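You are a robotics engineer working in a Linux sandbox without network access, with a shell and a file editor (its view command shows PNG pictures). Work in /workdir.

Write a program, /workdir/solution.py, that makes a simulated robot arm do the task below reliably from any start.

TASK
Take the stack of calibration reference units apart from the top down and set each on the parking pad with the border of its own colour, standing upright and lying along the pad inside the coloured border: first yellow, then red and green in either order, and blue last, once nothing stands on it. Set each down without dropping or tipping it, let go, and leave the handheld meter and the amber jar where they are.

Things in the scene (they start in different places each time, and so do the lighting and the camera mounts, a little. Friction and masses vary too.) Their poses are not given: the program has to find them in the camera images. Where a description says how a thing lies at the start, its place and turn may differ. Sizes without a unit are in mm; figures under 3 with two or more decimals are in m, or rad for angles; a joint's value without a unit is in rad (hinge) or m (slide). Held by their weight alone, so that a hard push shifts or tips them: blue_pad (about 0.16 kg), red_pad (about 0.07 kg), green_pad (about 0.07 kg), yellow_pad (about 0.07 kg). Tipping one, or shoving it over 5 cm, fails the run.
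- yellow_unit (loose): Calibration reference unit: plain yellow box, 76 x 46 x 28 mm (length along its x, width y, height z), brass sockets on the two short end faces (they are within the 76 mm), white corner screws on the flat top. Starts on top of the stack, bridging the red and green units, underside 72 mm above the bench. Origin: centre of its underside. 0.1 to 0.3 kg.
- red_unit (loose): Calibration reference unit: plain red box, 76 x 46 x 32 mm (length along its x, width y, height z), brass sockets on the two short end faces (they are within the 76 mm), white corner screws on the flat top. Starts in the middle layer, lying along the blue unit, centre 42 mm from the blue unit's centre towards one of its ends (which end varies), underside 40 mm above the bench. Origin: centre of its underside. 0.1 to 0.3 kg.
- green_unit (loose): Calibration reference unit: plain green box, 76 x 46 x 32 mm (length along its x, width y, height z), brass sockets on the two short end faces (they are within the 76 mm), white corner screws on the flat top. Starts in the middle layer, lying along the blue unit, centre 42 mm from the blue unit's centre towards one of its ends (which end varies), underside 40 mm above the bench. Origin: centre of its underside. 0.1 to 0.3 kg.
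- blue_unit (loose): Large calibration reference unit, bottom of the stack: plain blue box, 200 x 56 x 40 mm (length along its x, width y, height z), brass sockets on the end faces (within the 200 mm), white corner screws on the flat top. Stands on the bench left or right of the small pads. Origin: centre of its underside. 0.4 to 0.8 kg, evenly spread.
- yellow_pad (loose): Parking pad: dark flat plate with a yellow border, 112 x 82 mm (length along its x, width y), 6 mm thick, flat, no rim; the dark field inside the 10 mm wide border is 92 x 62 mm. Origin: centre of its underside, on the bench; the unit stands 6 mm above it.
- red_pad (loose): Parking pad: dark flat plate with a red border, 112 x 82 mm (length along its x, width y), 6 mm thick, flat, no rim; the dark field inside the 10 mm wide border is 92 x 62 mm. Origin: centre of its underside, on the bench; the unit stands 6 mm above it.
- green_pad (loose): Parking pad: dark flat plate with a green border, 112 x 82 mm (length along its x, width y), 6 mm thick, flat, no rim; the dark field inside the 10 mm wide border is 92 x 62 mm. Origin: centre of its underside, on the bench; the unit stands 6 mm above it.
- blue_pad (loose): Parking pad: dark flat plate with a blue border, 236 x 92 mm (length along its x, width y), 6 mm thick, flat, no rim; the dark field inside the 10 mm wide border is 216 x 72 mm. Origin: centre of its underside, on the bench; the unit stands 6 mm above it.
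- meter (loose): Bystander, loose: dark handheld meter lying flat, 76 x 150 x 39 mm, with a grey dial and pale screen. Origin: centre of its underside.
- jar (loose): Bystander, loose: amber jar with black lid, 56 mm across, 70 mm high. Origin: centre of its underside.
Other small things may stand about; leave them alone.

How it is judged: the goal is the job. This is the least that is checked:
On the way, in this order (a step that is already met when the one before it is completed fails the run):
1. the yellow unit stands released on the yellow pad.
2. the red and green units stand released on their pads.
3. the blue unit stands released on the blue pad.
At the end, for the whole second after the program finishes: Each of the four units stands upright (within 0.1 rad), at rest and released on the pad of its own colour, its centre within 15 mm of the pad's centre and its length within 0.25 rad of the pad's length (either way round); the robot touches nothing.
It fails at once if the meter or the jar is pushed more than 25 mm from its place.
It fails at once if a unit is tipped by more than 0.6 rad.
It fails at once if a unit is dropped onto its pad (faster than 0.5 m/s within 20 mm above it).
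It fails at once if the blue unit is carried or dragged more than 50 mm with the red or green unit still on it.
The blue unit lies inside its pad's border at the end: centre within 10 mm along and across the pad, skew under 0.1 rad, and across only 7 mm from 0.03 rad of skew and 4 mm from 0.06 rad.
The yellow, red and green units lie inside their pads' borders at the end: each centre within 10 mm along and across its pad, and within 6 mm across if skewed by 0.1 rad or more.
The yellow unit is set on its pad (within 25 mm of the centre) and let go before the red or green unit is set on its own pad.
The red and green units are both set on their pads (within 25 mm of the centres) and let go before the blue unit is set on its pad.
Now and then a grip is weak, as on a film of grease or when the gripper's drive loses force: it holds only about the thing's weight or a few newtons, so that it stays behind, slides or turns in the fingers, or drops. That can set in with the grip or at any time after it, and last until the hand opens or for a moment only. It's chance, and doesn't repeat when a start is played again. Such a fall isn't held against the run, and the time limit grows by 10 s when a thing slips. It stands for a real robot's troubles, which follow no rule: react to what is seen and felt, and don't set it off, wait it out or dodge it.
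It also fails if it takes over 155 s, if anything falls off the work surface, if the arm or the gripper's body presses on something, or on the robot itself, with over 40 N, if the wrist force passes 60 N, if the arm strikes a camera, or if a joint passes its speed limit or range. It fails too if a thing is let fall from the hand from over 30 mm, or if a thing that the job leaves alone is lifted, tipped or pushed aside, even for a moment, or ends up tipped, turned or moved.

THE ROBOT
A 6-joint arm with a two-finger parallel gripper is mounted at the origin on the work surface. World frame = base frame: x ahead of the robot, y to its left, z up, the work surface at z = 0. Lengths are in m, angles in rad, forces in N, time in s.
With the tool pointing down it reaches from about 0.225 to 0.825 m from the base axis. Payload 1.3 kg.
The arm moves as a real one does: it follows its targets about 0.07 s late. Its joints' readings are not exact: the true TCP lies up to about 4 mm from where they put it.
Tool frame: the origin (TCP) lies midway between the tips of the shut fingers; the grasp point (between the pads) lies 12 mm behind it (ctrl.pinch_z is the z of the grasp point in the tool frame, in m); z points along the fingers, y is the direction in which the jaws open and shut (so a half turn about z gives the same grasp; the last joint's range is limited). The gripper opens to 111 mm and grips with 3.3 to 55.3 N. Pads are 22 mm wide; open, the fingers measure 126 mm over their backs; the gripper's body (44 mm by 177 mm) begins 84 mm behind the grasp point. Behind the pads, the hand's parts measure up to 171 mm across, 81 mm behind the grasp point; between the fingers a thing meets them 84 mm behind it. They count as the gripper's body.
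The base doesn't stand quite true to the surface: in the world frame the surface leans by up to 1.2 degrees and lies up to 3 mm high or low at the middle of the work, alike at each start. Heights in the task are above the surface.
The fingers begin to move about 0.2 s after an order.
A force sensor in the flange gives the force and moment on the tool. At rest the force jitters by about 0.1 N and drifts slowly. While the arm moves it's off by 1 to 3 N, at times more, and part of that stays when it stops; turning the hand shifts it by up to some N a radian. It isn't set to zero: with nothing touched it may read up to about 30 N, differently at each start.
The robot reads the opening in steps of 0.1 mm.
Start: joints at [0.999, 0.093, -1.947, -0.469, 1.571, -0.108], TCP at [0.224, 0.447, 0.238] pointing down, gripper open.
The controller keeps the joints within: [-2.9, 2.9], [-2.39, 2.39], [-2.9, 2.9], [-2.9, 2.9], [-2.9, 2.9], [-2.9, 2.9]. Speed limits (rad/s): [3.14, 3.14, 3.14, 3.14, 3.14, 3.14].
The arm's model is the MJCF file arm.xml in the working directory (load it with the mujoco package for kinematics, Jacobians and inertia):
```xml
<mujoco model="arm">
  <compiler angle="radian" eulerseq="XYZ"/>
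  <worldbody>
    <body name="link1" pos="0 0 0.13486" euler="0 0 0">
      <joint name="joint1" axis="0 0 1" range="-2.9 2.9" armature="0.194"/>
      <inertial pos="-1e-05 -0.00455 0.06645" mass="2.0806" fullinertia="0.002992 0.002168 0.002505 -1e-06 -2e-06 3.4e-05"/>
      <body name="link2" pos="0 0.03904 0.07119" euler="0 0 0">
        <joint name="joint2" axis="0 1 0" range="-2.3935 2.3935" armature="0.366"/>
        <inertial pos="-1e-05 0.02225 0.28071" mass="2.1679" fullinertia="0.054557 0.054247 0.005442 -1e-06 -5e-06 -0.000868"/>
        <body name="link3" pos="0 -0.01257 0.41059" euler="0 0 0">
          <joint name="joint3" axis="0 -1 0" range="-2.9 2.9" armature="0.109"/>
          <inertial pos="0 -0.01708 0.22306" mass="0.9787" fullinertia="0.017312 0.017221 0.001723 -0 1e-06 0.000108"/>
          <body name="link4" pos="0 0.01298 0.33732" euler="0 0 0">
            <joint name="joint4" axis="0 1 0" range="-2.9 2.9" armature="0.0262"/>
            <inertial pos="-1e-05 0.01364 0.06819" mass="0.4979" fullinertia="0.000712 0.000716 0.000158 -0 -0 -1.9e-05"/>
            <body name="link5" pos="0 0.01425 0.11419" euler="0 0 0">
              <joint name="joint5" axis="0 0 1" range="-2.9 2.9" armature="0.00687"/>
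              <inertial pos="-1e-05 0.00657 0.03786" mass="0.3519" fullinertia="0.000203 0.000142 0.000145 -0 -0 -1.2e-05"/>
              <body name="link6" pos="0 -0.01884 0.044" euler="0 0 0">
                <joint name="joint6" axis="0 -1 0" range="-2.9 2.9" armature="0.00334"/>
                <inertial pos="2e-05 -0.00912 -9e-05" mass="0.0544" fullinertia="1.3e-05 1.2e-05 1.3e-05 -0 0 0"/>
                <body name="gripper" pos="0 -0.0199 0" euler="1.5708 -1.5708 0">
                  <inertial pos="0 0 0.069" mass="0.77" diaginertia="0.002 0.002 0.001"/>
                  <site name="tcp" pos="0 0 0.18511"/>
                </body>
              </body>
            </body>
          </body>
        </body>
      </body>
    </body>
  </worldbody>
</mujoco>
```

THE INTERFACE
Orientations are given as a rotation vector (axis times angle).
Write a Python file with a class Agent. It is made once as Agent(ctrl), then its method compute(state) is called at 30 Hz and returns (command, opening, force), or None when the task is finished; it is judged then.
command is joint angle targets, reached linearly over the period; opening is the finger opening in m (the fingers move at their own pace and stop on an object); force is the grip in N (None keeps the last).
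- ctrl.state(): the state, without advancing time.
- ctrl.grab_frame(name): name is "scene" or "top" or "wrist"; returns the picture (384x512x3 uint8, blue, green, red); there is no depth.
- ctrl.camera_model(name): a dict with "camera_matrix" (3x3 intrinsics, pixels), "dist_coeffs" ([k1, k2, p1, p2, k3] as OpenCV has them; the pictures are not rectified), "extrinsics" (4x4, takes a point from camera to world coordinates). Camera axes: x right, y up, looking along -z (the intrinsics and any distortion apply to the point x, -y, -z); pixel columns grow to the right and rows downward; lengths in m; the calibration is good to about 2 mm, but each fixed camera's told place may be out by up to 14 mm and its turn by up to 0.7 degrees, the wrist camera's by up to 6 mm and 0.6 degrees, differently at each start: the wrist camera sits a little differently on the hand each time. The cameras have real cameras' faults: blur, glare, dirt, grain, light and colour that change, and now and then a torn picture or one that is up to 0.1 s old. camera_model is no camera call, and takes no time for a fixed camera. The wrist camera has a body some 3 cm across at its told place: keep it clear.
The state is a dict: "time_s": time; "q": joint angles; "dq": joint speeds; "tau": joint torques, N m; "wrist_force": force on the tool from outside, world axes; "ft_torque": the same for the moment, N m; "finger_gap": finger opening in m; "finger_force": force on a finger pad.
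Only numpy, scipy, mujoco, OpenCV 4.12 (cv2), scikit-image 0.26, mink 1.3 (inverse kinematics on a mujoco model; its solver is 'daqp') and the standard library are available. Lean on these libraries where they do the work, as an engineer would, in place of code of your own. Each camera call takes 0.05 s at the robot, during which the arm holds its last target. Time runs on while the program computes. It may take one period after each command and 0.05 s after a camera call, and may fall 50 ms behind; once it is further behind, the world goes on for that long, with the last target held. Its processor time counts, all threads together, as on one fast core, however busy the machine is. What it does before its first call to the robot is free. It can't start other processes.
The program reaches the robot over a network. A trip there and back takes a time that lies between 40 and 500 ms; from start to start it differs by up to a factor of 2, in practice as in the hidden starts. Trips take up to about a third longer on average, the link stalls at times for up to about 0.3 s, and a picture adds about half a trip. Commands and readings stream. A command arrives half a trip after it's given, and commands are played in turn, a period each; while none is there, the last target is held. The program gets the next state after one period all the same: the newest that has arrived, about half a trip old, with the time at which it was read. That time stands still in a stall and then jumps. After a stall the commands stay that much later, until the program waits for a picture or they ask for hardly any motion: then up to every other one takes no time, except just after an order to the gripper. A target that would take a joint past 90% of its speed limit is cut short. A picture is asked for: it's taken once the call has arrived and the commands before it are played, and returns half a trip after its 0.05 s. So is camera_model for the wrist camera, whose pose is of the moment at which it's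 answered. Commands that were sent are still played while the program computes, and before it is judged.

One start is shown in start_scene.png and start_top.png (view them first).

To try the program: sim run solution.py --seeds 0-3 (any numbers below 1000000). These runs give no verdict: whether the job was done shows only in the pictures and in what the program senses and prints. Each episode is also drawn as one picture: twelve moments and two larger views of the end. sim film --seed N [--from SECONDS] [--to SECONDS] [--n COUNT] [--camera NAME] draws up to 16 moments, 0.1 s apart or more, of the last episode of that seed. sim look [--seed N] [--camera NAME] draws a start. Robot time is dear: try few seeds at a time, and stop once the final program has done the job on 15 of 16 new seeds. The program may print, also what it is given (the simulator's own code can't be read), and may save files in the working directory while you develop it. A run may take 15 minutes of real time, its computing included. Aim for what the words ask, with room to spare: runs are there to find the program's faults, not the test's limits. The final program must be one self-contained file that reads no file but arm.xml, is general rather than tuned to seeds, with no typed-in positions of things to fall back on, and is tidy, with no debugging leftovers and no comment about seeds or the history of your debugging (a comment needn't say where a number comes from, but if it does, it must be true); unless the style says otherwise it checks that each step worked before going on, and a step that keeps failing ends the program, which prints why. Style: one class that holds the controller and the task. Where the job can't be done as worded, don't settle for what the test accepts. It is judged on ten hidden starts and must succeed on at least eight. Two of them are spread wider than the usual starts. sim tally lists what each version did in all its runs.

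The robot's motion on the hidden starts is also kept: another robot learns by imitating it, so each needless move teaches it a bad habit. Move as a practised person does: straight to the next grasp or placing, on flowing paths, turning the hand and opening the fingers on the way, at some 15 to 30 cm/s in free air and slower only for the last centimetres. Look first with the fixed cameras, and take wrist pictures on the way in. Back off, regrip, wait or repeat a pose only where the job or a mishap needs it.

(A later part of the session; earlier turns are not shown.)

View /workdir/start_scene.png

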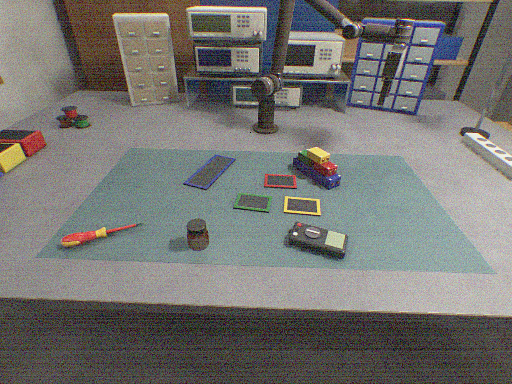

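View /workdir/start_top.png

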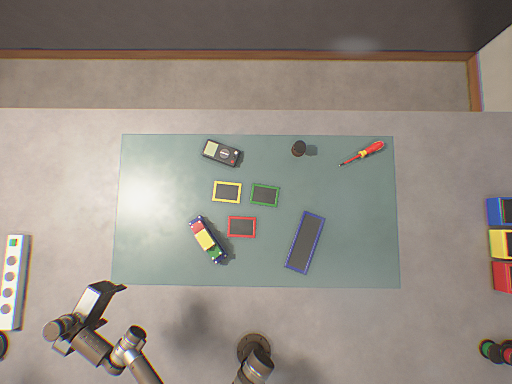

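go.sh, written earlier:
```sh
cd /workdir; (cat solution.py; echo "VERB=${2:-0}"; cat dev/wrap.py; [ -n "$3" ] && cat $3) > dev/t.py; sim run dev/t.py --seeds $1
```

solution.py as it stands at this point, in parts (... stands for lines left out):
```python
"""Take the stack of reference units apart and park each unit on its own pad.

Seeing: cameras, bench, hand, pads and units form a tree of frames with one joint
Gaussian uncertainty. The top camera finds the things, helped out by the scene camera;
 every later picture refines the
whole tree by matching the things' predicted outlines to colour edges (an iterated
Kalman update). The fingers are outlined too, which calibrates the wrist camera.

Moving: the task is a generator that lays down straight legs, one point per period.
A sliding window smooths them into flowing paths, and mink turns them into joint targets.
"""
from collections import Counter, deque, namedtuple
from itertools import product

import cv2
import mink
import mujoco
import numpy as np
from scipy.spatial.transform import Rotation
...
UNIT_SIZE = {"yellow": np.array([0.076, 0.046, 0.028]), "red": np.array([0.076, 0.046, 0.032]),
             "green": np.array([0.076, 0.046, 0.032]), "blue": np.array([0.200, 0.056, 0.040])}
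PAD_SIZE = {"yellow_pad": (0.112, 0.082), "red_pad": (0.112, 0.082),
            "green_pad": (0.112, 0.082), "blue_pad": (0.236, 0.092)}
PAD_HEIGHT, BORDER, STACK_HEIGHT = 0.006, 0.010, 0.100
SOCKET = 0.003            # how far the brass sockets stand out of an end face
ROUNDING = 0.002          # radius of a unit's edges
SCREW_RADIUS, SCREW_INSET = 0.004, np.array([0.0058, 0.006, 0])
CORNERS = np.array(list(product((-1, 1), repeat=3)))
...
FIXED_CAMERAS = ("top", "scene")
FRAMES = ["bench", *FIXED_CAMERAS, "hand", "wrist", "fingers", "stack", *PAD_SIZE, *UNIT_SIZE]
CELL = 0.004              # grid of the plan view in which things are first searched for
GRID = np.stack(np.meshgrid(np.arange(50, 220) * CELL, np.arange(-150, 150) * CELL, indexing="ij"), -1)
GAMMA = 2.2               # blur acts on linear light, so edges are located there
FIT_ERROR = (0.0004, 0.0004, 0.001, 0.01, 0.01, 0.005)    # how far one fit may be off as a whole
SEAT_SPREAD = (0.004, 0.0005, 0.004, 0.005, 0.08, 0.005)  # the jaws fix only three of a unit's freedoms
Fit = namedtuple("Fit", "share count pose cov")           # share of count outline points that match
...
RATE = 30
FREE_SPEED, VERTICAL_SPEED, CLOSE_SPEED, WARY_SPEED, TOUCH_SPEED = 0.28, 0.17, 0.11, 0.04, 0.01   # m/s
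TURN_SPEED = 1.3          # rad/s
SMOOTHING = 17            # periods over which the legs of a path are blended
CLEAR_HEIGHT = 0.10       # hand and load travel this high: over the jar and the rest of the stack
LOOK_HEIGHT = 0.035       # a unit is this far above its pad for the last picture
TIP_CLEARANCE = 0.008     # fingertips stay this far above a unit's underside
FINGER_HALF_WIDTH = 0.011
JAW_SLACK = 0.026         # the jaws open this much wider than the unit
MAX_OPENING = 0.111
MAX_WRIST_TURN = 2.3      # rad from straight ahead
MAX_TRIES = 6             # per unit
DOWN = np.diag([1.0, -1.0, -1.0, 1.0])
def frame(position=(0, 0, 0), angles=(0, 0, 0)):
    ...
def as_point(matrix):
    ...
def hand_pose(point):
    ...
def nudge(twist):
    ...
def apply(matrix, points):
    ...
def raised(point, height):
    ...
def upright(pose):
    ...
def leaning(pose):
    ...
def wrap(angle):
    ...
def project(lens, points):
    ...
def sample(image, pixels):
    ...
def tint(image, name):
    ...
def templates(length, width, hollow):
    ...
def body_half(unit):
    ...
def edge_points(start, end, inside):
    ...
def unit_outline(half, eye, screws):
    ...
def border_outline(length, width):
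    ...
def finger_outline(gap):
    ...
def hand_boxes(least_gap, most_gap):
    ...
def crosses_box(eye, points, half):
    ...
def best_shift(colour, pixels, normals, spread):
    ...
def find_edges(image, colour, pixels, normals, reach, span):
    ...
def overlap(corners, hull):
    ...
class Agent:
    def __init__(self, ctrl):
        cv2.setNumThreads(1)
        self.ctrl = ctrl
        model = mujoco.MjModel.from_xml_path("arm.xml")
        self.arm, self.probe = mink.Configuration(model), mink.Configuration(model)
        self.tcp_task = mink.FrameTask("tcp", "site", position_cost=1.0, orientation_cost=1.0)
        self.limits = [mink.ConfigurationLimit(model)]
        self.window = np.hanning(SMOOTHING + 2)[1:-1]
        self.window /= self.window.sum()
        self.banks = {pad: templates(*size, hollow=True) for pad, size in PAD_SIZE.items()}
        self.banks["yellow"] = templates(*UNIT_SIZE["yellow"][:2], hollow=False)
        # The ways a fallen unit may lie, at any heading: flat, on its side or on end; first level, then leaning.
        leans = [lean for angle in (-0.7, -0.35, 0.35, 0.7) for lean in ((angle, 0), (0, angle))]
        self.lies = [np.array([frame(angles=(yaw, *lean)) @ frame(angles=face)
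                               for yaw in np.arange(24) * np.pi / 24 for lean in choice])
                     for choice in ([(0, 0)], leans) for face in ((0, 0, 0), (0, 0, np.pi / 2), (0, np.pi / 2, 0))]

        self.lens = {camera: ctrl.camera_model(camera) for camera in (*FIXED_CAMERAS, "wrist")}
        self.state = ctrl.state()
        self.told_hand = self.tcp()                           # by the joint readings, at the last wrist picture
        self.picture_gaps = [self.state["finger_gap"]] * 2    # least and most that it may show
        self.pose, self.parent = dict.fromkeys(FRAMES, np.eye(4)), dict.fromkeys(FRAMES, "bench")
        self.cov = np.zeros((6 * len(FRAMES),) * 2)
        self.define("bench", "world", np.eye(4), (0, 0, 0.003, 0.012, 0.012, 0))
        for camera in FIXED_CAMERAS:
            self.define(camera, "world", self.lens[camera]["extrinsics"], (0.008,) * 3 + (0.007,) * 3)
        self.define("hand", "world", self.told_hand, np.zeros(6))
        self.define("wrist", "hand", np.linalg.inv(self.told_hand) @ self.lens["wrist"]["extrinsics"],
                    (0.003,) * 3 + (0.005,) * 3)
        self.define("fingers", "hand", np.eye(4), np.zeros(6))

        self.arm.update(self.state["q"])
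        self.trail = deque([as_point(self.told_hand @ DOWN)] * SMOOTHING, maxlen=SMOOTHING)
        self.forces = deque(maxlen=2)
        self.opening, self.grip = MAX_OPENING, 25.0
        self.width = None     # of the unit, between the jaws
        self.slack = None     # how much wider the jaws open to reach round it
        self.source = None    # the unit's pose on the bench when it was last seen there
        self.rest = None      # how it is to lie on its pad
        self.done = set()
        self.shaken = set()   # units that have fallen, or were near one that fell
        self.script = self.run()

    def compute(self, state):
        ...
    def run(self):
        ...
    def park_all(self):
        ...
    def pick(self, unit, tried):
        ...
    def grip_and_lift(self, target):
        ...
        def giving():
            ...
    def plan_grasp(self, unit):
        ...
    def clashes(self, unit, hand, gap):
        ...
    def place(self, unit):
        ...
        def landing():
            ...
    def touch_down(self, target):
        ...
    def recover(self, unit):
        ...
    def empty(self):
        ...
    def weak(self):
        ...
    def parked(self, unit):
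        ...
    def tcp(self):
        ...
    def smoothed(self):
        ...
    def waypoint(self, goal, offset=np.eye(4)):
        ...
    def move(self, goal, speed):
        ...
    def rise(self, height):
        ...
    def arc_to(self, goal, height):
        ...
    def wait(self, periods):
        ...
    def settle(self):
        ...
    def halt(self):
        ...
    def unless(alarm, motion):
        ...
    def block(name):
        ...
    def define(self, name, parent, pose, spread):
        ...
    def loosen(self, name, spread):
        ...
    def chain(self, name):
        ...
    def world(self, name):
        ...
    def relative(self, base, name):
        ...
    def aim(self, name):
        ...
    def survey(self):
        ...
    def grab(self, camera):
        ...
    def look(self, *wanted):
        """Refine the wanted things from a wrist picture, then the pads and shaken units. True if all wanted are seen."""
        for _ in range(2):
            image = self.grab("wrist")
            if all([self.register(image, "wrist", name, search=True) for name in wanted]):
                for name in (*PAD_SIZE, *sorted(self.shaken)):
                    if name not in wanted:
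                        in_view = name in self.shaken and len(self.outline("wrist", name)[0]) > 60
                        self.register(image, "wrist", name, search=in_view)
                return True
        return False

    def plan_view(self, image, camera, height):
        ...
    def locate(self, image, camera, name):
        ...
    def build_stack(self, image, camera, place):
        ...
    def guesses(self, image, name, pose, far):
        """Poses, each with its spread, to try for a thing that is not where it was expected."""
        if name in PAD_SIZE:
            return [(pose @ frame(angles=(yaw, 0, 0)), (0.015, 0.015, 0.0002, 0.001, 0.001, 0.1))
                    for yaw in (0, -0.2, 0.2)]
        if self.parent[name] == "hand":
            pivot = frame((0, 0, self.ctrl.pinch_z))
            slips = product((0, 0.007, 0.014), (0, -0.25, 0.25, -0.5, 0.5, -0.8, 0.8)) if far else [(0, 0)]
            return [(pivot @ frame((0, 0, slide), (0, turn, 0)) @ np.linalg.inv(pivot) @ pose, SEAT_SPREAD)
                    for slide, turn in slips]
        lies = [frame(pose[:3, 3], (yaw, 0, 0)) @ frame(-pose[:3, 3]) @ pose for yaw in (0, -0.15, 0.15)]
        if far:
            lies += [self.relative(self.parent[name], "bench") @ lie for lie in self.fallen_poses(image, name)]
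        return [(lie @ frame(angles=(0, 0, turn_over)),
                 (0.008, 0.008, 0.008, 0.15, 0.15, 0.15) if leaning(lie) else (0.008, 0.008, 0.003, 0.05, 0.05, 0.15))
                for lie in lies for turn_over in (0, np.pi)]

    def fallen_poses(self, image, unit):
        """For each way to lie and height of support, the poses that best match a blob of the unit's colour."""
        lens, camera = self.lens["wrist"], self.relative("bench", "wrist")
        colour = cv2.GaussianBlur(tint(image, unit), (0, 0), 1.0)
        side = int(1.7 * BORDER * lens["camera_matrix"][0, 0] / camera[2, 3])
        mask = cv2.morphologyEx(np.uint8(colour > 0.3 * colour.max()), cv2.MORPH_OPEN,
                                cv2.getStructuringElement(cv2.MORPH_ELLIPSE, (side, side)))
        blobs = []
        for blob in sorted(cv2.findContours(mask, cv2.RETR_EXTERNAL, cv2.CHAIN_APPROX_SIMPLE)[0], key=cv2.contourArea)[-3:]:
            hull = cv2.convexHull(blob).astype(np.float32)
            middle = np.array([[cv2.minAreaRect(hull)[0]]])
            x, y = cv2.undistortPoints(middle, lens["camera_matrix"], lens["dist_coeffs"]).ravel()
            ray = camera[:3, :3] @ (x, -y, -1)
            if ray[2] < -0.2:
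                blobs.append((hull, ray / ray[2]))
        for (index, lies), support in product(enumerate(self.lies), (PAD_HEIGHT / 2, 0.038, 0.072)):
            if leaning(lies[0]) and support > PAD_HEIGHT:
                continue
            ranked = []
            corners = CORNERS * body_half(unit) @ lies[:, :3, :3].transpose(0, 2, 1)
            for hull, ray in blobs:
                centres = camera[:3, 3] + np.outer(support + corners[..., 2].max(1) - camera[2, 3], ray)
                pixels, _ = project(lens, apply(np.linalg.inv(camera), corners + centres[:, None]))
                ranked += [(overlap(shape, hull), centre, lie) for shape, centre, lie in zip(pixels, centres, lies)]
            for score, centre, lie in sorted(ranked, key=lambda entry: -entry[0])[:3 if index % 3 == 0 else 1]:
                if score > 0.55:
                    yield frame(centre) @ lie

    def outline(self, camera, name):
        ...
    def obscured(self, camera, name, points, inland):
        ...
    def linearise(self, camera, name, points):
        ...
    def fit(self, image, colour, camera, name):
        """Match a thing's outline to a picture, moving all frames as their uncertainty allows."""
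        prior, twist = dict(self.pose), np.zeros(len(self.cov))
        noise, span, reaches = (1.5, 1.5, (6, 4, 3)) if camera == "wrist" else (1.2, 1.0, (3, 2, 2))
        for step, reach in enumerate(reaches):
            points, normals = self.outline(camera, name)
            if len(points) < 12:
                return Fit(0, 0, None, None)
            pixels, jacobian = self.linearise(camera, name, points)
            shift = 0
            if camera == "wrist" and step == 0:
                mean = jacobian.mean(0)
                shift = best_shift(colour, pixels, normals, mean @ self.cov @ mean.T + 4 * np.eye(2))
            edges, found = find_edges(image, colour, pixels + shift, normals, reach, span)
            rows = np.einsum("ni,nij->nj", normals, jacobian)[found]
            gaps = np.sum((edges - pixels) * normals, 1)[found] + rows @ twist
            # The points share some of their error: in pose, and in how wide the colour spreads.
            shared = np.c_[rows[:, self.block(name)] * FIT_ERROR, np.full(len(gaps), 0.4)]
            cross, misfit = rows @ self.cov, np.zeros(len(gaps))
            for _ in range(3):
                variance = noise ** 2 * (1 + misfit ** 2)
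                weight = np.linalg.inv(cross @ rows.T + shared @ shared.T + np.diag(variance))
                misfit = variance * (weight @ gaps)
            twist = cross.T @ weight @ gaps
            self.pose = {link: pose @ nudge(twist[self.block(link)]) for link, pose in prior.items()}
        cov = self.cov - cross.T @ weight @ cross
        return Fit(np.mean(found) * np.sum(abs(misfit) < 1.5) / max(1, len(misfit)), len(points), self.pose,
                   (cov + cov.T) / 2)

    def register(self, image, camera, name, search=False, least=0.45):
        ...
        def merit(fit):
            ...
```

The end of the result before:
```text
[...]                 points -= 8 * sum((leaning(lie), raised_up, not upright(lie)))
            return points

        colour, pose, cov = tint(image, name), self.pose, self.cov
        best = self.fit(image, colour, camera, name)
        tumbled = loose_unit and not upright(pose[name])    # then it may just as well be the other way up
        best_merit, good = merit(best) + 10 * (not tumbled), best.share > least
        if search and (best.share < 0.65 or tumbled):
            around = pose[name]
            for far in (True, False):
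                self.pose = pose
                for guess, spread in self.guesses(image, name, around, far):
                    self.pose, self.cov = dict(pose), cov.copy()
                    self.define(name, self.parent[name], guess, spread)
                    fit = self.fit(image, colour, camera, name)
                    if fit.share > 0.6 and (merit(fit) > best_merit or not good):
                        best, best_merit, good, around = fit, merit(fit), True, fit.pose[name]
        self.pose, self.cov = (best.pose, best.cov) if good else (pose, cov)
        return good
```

```bash
cd /workdir; sed -n '/# ---- The task/,/# ---- The tree/p' solution.py
```

```bash
cd /workdir; cat > dev/force.py <<'E'
import glob,pickle,numpy as np,mujoco
m=mujoco.MjModel.from_xml_path('arm.xml');D=mujoco.MjData(m)
def z(q): D.qpos[:]=q;mujoco.mj_kinematics(m,D);return D.site_xpos[0][2]
pl=[];pk=[]
for f in glob.glob('data/r_*.pkl'):
    d=pickle.load(open(f,'rb')); L=d['log']; t=np.array([l[0]['time_s'] for l in L]); F=np.array([l[0]['wrist_force'][2] for l in L]); Z=np.array([z(l[0]['q']) for l in L]); O=np.array([l[2] for l in L]); F2=np.minimum(F,np.roll(F,1))
    for p in d['pics']:
        w=p.get('want'); i=np.searchsorted(t,p['st']['time_s'])
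        if not w: continue
        if len(w)==2 and w[1].endswith('pad'):
            j=i+np.argmax(O[i:]>0); k=np.arange(i+1,j); k=k[Z[k]>Z[j]+.004]
            if len(k): pl.append((round(float((F2[k]-p['st']['wrist_force'][2]).max()),1),w[0]))
        elif p['phase'].startswith('pick'):
            j=i+np.argmax(O[i:]==0)
            if 0<j-i<70: pk.append(round(float((F2[i+1:j]-p['st']['wrist_force'][2]).max()),1))
print(len(pl),sorted(pl)[-10:]); print(len(pk),sorted(pk)[-10:])
E
python3 dev/force.py
```

```text
    # ---- The task ----

    def run(self):
        try:
            self.survey()
            yield from self.park_all()
            print("All four units stand inside the borders of their pads.")
        except RuntimeError as reason:
            print(f"Giving up: {reason}.")
        if self.trail[-1][2] < CLEAR_HEIGHT:
            yield from self.rise(CLEAR_HEIGHT)
            yield from self.settle()

    def park_all(self):
        """Park the units from the top down; one that is knocked off its pad gets another turn."""
        tries = Counter()
        while len(self.done) < len(UNIT_SIZE):
            unit = next(name for name in UNIT_SIZE if name not in self.done)
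            while unit not in self.done:
                tries[unit] += 1
                trouble = (yield from self.pick(unit, tries[unit] > 1)) or (yield from self.place(unit))
                if not trouble:
                    self.done.add(unit)
                elif tries[unit] >= MAX_TRIES:
                    raise RuntimeError(f"the {unit} unit {trouble}, on try {tries[unit]}")
                else:
                    print(f"The {unit} unit {trouble}; looking for it again.")
                    yield from self.recover(unit)
            self.done -= {name for name in self.shaken if not self.parked(name)}

    def pick(self, unit, tried):
        """Look at the unit on the way in and grip it. Returns what went wrong, if anything."""
        self.grip = 45.0 if unit == "blue" else 25.0
        grasp, expected = self.plan_grasp(unit), self.relative("bench", unit)[:3, 3]
        yield from self.rise(CLEAR_HEIGHT)
        for _ in range(3):
            hover = self.waypoint(self.aim(unit) @ grasp @ frame((0, 0, UNIT_SIZE[unit][2] + 0.018)))
            self.opening = self.width + self.slack
            yield from self.arc_to(hover, max(CLEAR_HEIGHT, hover[2] + 0.025))
            self.loosen(unit, (0.002, 0.002, 0, 0, 0, 0.02))
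            if not self.look(unit):
                return "is not to be seen where it was"
            grasp = self.plan_grasp(unit)
            target = self.waypoint(self.aim(unit) @ grasp)
            if abs(target[3:] - hover[3:]).max() < 0.4:
                break
        else:
            return "looks different from every side"
        if tried and unit not in self.shaken and np.linalg.norm(self.relative("bench", unit)[:3, 3] - expected) > 0.02:
            return "has fallen from where it stood"

        self.source = self.relative("bench", unit)
        self.opening = self.width + self.slack
        unloaded = self.state["wrist_force"][2]
        above = self.waypoint(self.aim(unit) @ grasp @ frame((0, 0, UNIT_SIZE[unit][2] + 0.004)))
        speed = WARY_SPEED if unit in self.shaken else CLOSE_SPEED
        for leg in (self.move(above, CLOSE_SPEED), self.move(target, speed), self.wait(9)):
            if not (yield from self.unless(lambda: min(self.forces) > unloaded + 8, leg)):
                self.halt()
                return "could not be reached, as the fingers met something"
        if not (yield from self.grip_and_lift(target)):
            return "could not be gripped firmly"
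        self.define(unit, "hand", np.linalg.inv(hand_pose(target)) @ self.aim(unit), SEAT_SPREAD)
        return None

    def grip_and_lift(self, target):
        """Close the jaws and lift. If the grip is felt to give as the lift begins, grip again on the spot."""
        def giving():
            return self.weak() and self.smoothed()[2] < target[2] + 0.015

        for _ in range(3):
            self.opening = 0.0
            firm = not (yield from self.unless(lambda: not self.weak(), self.wait(RATE * 3 // 2)))
            if self.empty():
                return False
            if firm and (yield from self.unless(giving, self.rise(max(target[2] + 0.05, CLEAR_HEIGHT)))):
                return True
            print("The grip is weak; gripping again.")
            self.halt()
            yield from self.move(target, VERTICAL_SPEED)
            yield from self.wait(5)
            self.opening = self.width + JAW_SLACK / 2
            yield from self.unless(lambda: self.state["finger_gap"] > self.width + 0.003, self.wait(RATE))
        return False

    def plan_grasp(self, unit):
        """The hand's pose in the unit's frame; also sets how wide to open and how to lay the unit down.

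        The jaws close across the middle of the unit, unless a fall calls for another grip. A unit
        that has tumbled is turned about the jaws' axis by up to a quarter turn, half of which the
        hand leans for picking it up and half for setting it down. If that is not enough, it is set
        down on its side or on end, to be gripped again.
        """
        size, pose, options = UNIT_SIZE[unit], self.relative("bench", unit), []
        clearance = TIP_CLEARANCE + PAD_HEIGHT / 2 * (unit in self.shaken)    # it may lie next to a pad
        for width, length, yaw, roll in ((size[1], size[0], 0, 0), (size[0], size[1], np.pi / 2, 0),
                                         (size[2], 0, np.pi / 2, np.pi / 2)):
            across = frame(angles=(yaw, 0, roll))    # its y is the jaws' axis, its z is to end up vertical
            vertical = (pose @ across)[2, :3]
            if width + JAW_SLACK > MAX_OPENING or abs(vertical[1]) > 0.72:
                continue
            tumble = np.arctan2(vertical[0], vertical[2])
            left = np.sign(tumble) * np.pi / 2 if abs(tumble) > 1.8 else 0.0
            rest = frame(angles=(yaw, -left, 0)) @ across.T
            depth = max(0, size[2] / 2 - clearance - FINGER_HALF_WIDTH * np.sin(abs(tumble - left) / 2))
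            for aside, slack in product((0, -0.1, 0.1, -0.2, 0.2), (JAW_SLACK, JAW_SLACK / 2)):
                grasp = across @ frame((aside * length, 0, 0), (0, (tumble + left) / 2, 0)) @ frame((0, 0, -depth))
                cost = 1.5 * abs(vertical[1]) + 10 * (width - slack) + abs(aside) + abs(rest[2, 0]) - rest[2, 2]
                options.append((cost, grasp, width, slack, rest))
        if not options:
            raise RuntimeError(f"the {unit} unit lies so that the jaws cannot grip it")
        options.sort(key=lambda option: option[0])
        free = (option for option in options if not self.clashes(unit, pose @ option[1] @ DOWN, option[2] + option[3]))
        _, grasp, self.width, self.slack, self.rest = next(free, options[0])
        return grasp

    def clashes(self, unit, hand, gap):
        """Whether the opened fingers would run into another unit."""
        tips = np.array(list(product(np.linspace(-1, 1, 3) * (FINGER_HALF_WIDTH + 0.002),
                                     (-gap / 2 - 0.01, -gap / 2, gap / 2, gap / 2 + 0.01), (0,))))
        for other in UNIT_SIZE.keys() - {unit}:
            into = self.relative(other, "bench") @ hand
            if crosses_box(apply(into, tips - (0, 0, 0.09)), apply(into, tips), UNIT_SIZE[other] / 2).any():
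                return True
        return False

    def place(self, unit):
        """Carry the unit to its pad, look, set it down and check it. Returns what went wrong, if anything."""
        pad, size = unit + "_pad", UNIT_SIZE[unit]
        long_unit = unit == "blue"

        def landing():
            resting = self.aim(pad) @ frame((0, 0, abs(self.rest[2, :3]) @ size / 2))
            # As the pad takes the unit's weight, the arm gives way outwards.
            resting[:2, 3] *= 1 - (0.0025 if long_unit else 0.0012) / np.linalg.norm(resting[:2, 3])
            return self.waypoint(resting, self.rest @ np.linalg.inv(self.pose[unit]) @ DOWN)

        # From straight above the long unit would hide its pad, so it stops a little to one side.
        target = landing()
        aside = apply(frame(angles=(target[3], 0, 0)), np.array([-0.008, -0.008, 0]) * long_unit)
        hover = raised(target, LOOK_HEIGHT) + np.r_[aside, 0, 0, 0]
        if not (yield from self.unless(self.empty, self.arc_to(hover, target[2] + CLEAR_HEIGHT - PAD_HEIGHT))):
            return "slipped out of the fingers"
        self.loosen(pad, (0.001, 0.001, 0, 0, 0, 0.005))
        self.look(unit, pad)

        target = landing()
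        yield from self.touch_down(target)
        if self.empty():
            return "slipped out of the fingers"
        self.source = np.linalg.inv(self.aim("bench")) @ hand_pose(target) @ self.pose[unit]
        self.define(unit, "bench", self.source, (0.003, 0.003, 0.0005, 0.003, 0.003, 0.03))
        self.opening = self.width + JAW_SLACK
        yield from self.wait(10)
        if long_unit:    # only from higher up does it fit into the picture
            yield from self.rise(CLEAR_HEIGHT + 0.02)
            yield from self.settle()
        if not (self.look(pad, unit) and self.parked(unit)):
            return "does not stand inside its pad's border yet"
        return None

    def touch_down(self, target):
        """Lower the held unit until the wrist feels it stand, or it is gone."""
        unloaded = self.state["wrist_force"][2]
        for leg in (self.move(raised(target, 0.018), CLOSE_SPEED), self.move(raised(target, -0.0015), WARY_SPEED),
                    self.settle(), self.move(raised(target, -0.015), TOUCH_SPEED)):
            if not (yield from self.unless(lambda: self.empty() or min(self.forces) > unloaded + 3, leg)):
                break
        self.halt()

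    def recover(self, unit):
        """Let go, and find the unit again from above, along with whatever it may have knocked."""
        spot = self.tcp()[:3, 3]
        self.opening = self.width + JAW_SLACK
        if self.parent[unit] == "hand":
            self.define(unit, "bench", self.source, (0.005, 0.005, 0.001, 0.01, 0.01, 0.1))
            if np.linalg.norm(spot[:2] - self.aim(unit)[:2, 3]) < 0.025 and unit not in self.shaken:
                return    # it seems to have stayed behind, which the picture on the way in will show
        elif not self.empty():
            yield from self.wait(10)
        for name in (*PAD_SIZE, *UNIT_SIZE):
            if name == unit or np.linalg.norm(self.aim(name)[:2, 3] - spot[:2]) < 0.2:
                self.loosen(name, (0.005, 0.005, 0, 0, 0, 0.06))
                self.shaken |= {name} & UNIT_SIZE.keys()
        yield from self.rise(CLEAR_HEIGHT)
        self.opening = MAX_OPENING
        for height in (0.17, 0.32):
            yield from self.arc_to(np.r_[spot[:2], height, self.trail[-1][3], 0, 0], height + 0.01)
            if self.look(unit):
                break
        else:
            raise RuntimeError(f"the {unit} unit cannot be found")
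        if self.parked(unit):
            self.done.add(unit)

    def empty(self):
        return abs(self.state["finger_gap"] - self.width) > 0.007

    def weak(self):
        return self.state["finger_force"] < 0.8 * self.grip

    def parked(self, unit):
        """Whether the unit stands upright on its pad with all its corners inside the border."""
        pad = unit + "_pad"
        corners = apply(self.relative(pad, unit), CORNERS[CORNERS[:, 2] < 0] * UNIT_SIZE[unit] / 2)
        return (abs(corners) < (*(np.array(PAD_SIZE[pad]) / 2 - BORDER - 0.001), 0.008)).all()

    # ---- Moving ----

    def tcp(self):
        self.probe.update(self.state["q"])
        return self.probe.get_transform_frame_to_world("tcp", "site").as_matrix()

    def smoothed(self):
        return self.window @ np.array(self.trail)

    def waypoint(self, goal, offset=np.eye(4)):
        """The point for goal @ offset, with goal either way round, whichever turns the wrist less."""
        options = []
        for half_turn in (0, np.pi):
            point = as_point(goal @ frame(angles=(half_turn, 0, 0)) @ offset)
            bearing = np.arctan2(point[1], point[0])
            twist = wrap(point[3] - bearing)
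            point[3] = bearing + twist
            options.append((abs(point[3] - self.trail[-1][3]) + 50 * max(0, abs(twist) - MAX_WRIST_TURN), point))
        return min(options, key=lambda option: option[0])[1]

    def move(self, goal, speed):
        start = self.trail[-1]
        duration = max(np.linalg.norm(goal[:3] - start[:3]) / speed, abs(goal[3:] - start[3:]).max() / TURN_SPEED)
        for point in np.linspace(start, goal, round(duration * RATE) + 2)[1:]:
            self.trail.append(point)
            yield

    def rise(self, height):
        if height > self.trail[-1][2]:
            yield from self.move(np.r_[self.trail[-1][:2], height, self.trail[-1][3:]], VERTICAL_SPEED)

    def arc_to(self, goal, height):
        """Cross over at a height and come to rest at the goal from above."""
        yield from self.move(np.r_[goal[:2], height, goal[3:]], FREE_SPEED)
        yield from self.move(goal, VERTICAL_SPEED)
        yield from self.settle()

    def wait(self, periods):
        for _ in range(periods):
            self.trail.append(self.trail[-1])
            yield

    def settle(self):
        yield from self.wait(SMOOTHING)

    def halt(self):
        """Stop on a contact, at the height at which it was felt."""
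        point = self.smoothed()
        point[2] = max(point[2], min(self.tcp()[2, 3], point[2] + 0.01))
        self.trail.extend([point] * SMOOTHING)

    @staticmethod
    def unless(alarm, motion):
        """Run a motion until the alarm is raised. True if it ran to its end."""
        for _ in motion:
            yield
            if alarm():
                return False
        return True

    # ---- The tree of frames ----
```

```text
56 [(0.8, 'yellow'), (0.9, 'blue'), (0.9, 'green'), (0.9, 'red'), (1.0, 'blue'), (1.0, 'green'), (1.1, 'blue'), (1.2, 'blue'), (1.2, 'red'), (1.2, 'yellow')]
72 [0.9, 0.9, 1.0, 1.0, 1.1, 1.2, 1.3, 1.4, 1.7, 1.7]
```

```bash
cd /workdir; python3 - <<'E'
s=open('solution.py').read()
def rep(a,b):
    global s
    assert s.count(a)==1,a
    s=s.replace(a,b)
def between(a,b,new):
    global s
    i=s.index(a); j=s.index(b,i); s=s[:i]+new+s[j:]
between("Seeing: cameras","Moving: the task",'''Seeing: cameras, bench, hand, pads and units form a tree of frames with one joint
Gaussian uncertainty. The fixed cameras find the things; every picture refines the whole
tree by matching the things' predicted outlines to colour edges (an iterated Kalman
update). The fingers are outlined too, which calibrates the wrist camera.

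''')
rep('''                trouble = (yield from self.pick(unit, tries[unit] > 1)) or (yield from self.place(unit))
''','''                trouble = yield from self.approach(unit)
                if not trouble and not self.parked(unit):
                    trouble = (yield from self.pick(unit)) or (yield from self.place(unit))
''')
between("    def pick(","        unloaded = self.state",'''    def approach(self, unit):
        """Bring the open hand above the unit and look at it. Returns what went wrong, if anything."""
        expected = self.relative("bench", unit)[:3, 3]
        yield from self.rise(CLEAR_HEIGHT)
        self.plan_grasp(unit)
        for _ in range(3):
            hover = self.grasp_point(unit, UNIT_SIZE[unit][2] + 0.018)
            yield from self.arc_to(hover, max(CLEAR_HEIGHT, hover[2] + 0.025))
            self.loosen(unit, (0.002, 0.002, 0, 0, 0, 0.02))
            if not self.look(unit):
                return "is not to be seen where it was"
            if unit not in self.shaken and np.linalg.norm(self.relative("bench", unit)[:3, 3] - expected) > 0.025:
                return "has fallen from where it stood"
            self.plan_grasp(unit)
            if abs(self.grasp_point(unit)[3:] - hover[3:]).max() < 0.4:
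                return None
        return "looks different from every side"

    def grasp_point(self, unit, standoff=0.0):
        return self.waypoint(self.aim(unit) @ self.grasp @ frame((0, 0, standoff)))

    def pick(self, unit):
        """Reach down round the unit, grip it and begin to lift. Returns what went wrong, if anything."""
        self.grip = 45.0 if unit == "blue" else 25.0
        self.source = self.relative("bench", unit)
        above, target = self.grasp_point(unit, UNIT_SIZE[unit][2] + 0.004), self.grasp_point(unit)
''')
rep("""        above = self.waypoint(self.aim(unit) @ grasp @ frame((0, 0, UNIT_SIZE[unit][2] + 0.004)))
""","")
rep("""The hand's pose in the unit's frame; also sets how wide to open and how to lay the unit down.""","""Choose where to grip the unit and how to lay it down, and open the jaws to suit.""")
rep("""        _, grasp, self.width, self.slack, self.rest = next(free, options[0])
        return grasp
""","""        _, self.grasp, self.width, slack, self.rest = next(free, options[0])
        self.opening = self.width + slack
""")
rep("""        self.width = None     # of the unit, between the jaws
        self.slack = None     # how much wider the jaws open to reach round it
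""","""        self.grasp = None     # the hand's place on the unit that is being moved
        self.width = None     # of the unit, between the jaws
""")
rep("""        elif not self.empty():
            yield from self.wait(10)
""","")
rep("""        self.look(unit, pad)
""","""        if not self.look(unit, pad) and not self.empty():
            print(f"The {unit} unit or its pad is hard to see; setting it down by the earlier pictures.")
""")
between("        unloaded = self.state[\"wrist_force\"][2]\n        for leg in (self.move(raised(target, 0.018)","        self.halt()\n\n    def recover",'''        unloaded = self.state["wrist_force"][2]

        def over():
            # Well above the pad it takes more force to be believed, lest sensor noise cause a drop.
            touch = 3 if self.tcp()[2, 3] < target[2] + 0.005 else 7
            return self.empty() or min(self.forces) > unloaded + touch

        for leg in (self.move(raised(target, 0.018), CLOSE_SPEED), self.move(raised(target, -0.0015), WARY_SPEED),
                    self.settle(), self.move(raised(target, -0.015), TOUCH_SPEED)):
            if not (yield from self.unless(over, leg)):
                break
''')
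rep("""            options.append((abs(point[3] - self.trail[-1][3]) + 50 * max(0, abs(twist) - MAX_WRIST_TURN), point))
""","""            # A last correction may go a little past the limit, rather than cost a half turn.
            limit = MAX_WRIST_TURN + 0.3 * (np.linalg.norm(point[:2] - self.trail[-1][:2]) < 0.04)
            options.append((abs(point[3] - self.trail[-1][3]) + 50 * max(0, abs(twist) - limit), point))
""")
rep("""        return Fit(np.mean(found) * np.sum(abs(misfit) < 1.5) / max(1, len(misfit)), len(points), self.pose,
                   (cov + cov.T) / 2)""","""        return Fit(np.sum(abs(misfit) < 1.5) / len(points), len(points), self.pose, (cov + cov.T) / 2)""")
rep("""        blobs = []
        for blob in sorted(cv2.findContours(mask, cv2.RETR_EXTERNAL, cv2.CHAIN_APPROX_SIMPLE)[0], key=cv2.contourArea)[-3:]:
            hull = cv2.convexHull(blob).astype""","""        contours, _ = cv2.findContours(mask, cv2.RETR_EXTERNAL, cv2.CHAIN_APPROX_SIMPLE)
        blobs = []
        for contour in sorted(contours, key=cv2.contourArea)[-3:]:
            hull = cv2.convexHull(contour).astype""")
rep("Refine the wanted things from a wrist picture, then the pads and shaken units. True if all wanted are seen.","Refine the wanted things from a wrist picture, then pads and shaken units. True if the wanted are seen.")
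rep("""            for score, centre, lie in sorted(ranked, key=lambda entry: -entry[0])[:3 if index % 3 == 0 else 1]:
""","""            ranked.sort(key=lambda entry: -entry[0])
            for score, centre, lie in ranked[:3 if upright(lies[0]) else 1]:
""")
rep("for (index, lies), support in product(enumerate(self.lies),","for lies, support in product(self.lies,")
rep("""        return [(lie @ frame(angles=(0, 0, turn_over)),
                 (0.008, 0.008, 0.008, 0.15, 0.15, 0.15) if leaning(lie) else (0.008, 0.008, 0.003, 0.05, 0.05, 0.15))
""","""        level, aslant = (0.008, 0.008, 0.003, 0.05, 0.05, 0.15), (0.008, 0.008, 0.008, 0.15, 0.15, 0.15)
        return [(lie @ frame(angles=(0, 0, turn_over)), aslant if leaning(lie) else level)
""")
rep("""to try for a thing that is not where it was expected.""","""to try for a thing that is not as expected: near a pose, or far too.""")
rep("""        self.told_hand = self.tcp()                           # by the joint readings, at the last wrist picture
        self.picture_gaps = [self.state["finger_gap"]] * 2    # least and most that it may show""","""        self.told_hand = self.tcp()                           # by the joint readings, at the last wrist picture
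        self.picture_gaps = [self.state["finger_gap"]] * 2    # least and most finger gap in that picture""")
open('solution.py','w').write(s)
E
awk 'length>120{print FILENAME": "FNR}' solution.py
cat > dev/slide.py <<'E'

Logged=Agent
class Agent(Logged):
    def __init__(s,c):
        super().__init__(c); s.n=Counter(); s.k=dict(zip(UNIT_SIZE,[(1,2,3,2),(2,3,1,1)][s.id%2])); print(s.k)
    def compute(s,st):
        r=super().compute(st)
        if r and s.phase.startswith('place'):
            u=s.phase[6:]; s.n[u]+=1
            if u=='blue':
                if 22<=s.n[u]<22+2*s.k[u]+1: return r[0],r[1],3.3
            elif 20<=s.n[u]<20+s.k[u] and r[1]==0: return r[0],s.width+.0003,r[2]
        return r
E
bash dev/go.sh 14-15 0 dev/slide.py
```

```text
seed 14: ran (42.83 s, 0.3 s of it while the program computed)
  peaks (forces smoothed over 0.04 s; joint_speed as a share of its limit): {'wrist_N': 9.25, 'joint_speed': 0.34}
  printed:
    id 4852879
    {'yellow': 2, 'red': 3, 'green': 1, 'blue': 1}
    11.1 place yellow None off [-1.2  3. ] skew -0.000 z 2.9 seat [ 1.2  0.1  6.3 -0.2 -6.   0.5]
    20.2 place red None off [0.4 0.2] skew 0.005 z 0.3 seat [-1.   0.   8.2 -0.1 -7.1 -0.7]
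    29.5 place green None off [-1.6 -0.2] skew -0.001 z 0.8 seat [  0.7   0.1   9.7   0.2 -13.3  -0.2]
    41.4 place blue None off [-0.3  0.4] skew 0.001 z -1.1 seat [ -0.    0.    9.1   0.1 -11.5  -0.1]
    All four units stand inside the borders of their pads.
    weak 2 (35.1917, 'place blue') (35.2417, 'place blue')
    mount [-0.6  2.8 -1.2  2.2 -2.5 -2.3] bench [ 0.  -0.   3.6  5.2  9.2 -0. ]
seed 15: ran (41.15 s, 0.67 s of it while the program computed)
  peaks (forces smoothed over 0.04 s; joint_speed as a share of its limit): {'wrist_N': 13.01, 'joint_speed': 0.32}
  printed:
    id 4672556
    {'yellow': 1, 'red': 2, 'green': 3, 'blue': 2}
    10.7 place yellow None off [-0.8  0.6] skew -0.003 z 2.2 seat [ -0.2   0.1   8.    0.7 -18.3  -0.2]
    19.9 place red None off [2.9 0.6] skew 0.005 z 2.5 seat [  0.1   0.1   9.    0.5 -24.8   0.2]
    28.0 place green None off [-0.7  0.3] skew 0.012 z 0.2 seat [  0.8   0.1   8.4   0.6 -21.3   0.1]
       #12 36.2 True blue:1.00/47*0.49 blue_pad:1.00/33 hand [ 0.6 -0.7 -0.   0.1  0.1  0.2]
    39.7 place blue None off [ 0.8 -0.7] skew -0.001 z 0.2 seat [  0.8   0.2 -13.8   0.1  39.4  -2.4]
    All four units stand inside the borders of their pads.
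    weak 4 (33.525, 'place blue') (33.65, 'place blue')
    mount [ 5.5  0.3 -4.6  3.4 -6.7 -4.3] bench [ 0.   0.   3.5 -0.9  8.6 -0. ]
seed 14 drawn, picture: /workdir/pics/film_28_14.png
seed 15 drawn, picture: /workdir/pics/film_28_15.png
2 run
```

```bash
cd /workdir; sed -i 's/product((0, 0.007, 0.014), (0, -0.25, 0.25, -0.5, 0.5, -0.8, 0.8)) if far/product((0, 0.008, 0.016, 0.024), (0, -0.25, 0.25, -0.5, 0.5, -0.8, 0.8)) if far/' solution.py; awk 'length>120{print FILENAME": "FNR}' solution.py; sim run solution.py --seeds 1000-1003; sim run solution.py --seeds 1004-1007
```

```text
seed 1000: ran (43.02 s, 0.27 s of it while the program computed)
  peaks (forces smoothed over 0.04 s; joint_speed as a share of its limit): {'wrist_N': 12.57, 'joint_speed': 0.48}
  printed:
    The grip is weak; gripping again.
    All four units stand inside the borders of their pads.
seed 1001: ran (39.35 s, 0.36 s of it while the program computed)
  peaks (forces smoothed over 0.04 s; joint_speed as a share of its limit): {'wrist_N': 7.11, 'joint_speed': 0.38}
  printed:
    All four units stand inside the borders of their pads.
seed 1002: ran (42.68 s, 0.33 s of it while the program computed)
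  peaks (forces smoothed over 0.04 s; joint_speed as a share of its limit): {'wrist_N': 13.02, 'joint_speed': 0.46}
  printed:
    All four units stand inside the borders of their pads.
seed 1003: ran (42.9 s, 0.3 s of it while the program computed)
  peaks (forces smoothed over 0.04 s; joint_speed as a share of its limit): {'wrist_N': 9.3, 'joint_speed': 0.45}
  printed:
    The blue unit slipped out of the fingers; looking for it again.
    All four units stand inside the borders of their pads.
seed 1000 drawn, picture: /workdir/pics/film_32_1000.png
seed 1001 drawn, picture: /workdir/pics/film_32_1001.png
seed 1002 drawn, picture: /workdir/pics/film_32_1002.png
seed 1003 drawn, picture: /workdir/pics/film_32_1003.png
4 run
seed 1004: ran (40.32 s, 0.53 s of it while the program computed)
  peaks (forces smoothed over 0.04 s; joint_speed as a share of its limit): {'wrist_N': 7.2, 'joint_speed': 0.54}
  printed:
    All four units stand inside the borders of their pads.
seed 1005: ran (40.03 s, 0.39 s of it while the program computed)
  peaks (forces smoothed over 0.04 s; joint_speed as a share of its limit): {'wrist_N': 7.77, 'joint_speed': 0.55}
  printed:
    All four units stand inside the borders of their pads.
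seed 1006: ran (41.32 s, 0.28 s of it while the program computed)
  peaks (forces smoothed over 0.04 s; joint_speed as a share of its limit): {'wrist_N': 13.85, 'joint_speed': 0.46}
  printed:
    All four units stand inside the borders of their pads.
seed 1007: ran (44.52 s, 0.32 s of it while the program computed)
  peaks (forces smoothed over 0.04 s; joint_speed as a share of its limit): {'wrist_N': 8.09, 'joint_speed': 0.36}
  printed:
    The grip is weak; gripping again.
    All four units stand inside the borders of their pads.
seed 1004 drawn, picture: /workdir/pics/film_36_1004.png
seed 1005 drawn, picture: /workdir/pics/film_36_1005.png
seed 1006 drawn, picture: /workdir/pics/film_36_1006.png
seed 1007 drawn, picture: /workdir/pics/film_36_1007.png
4 run
```

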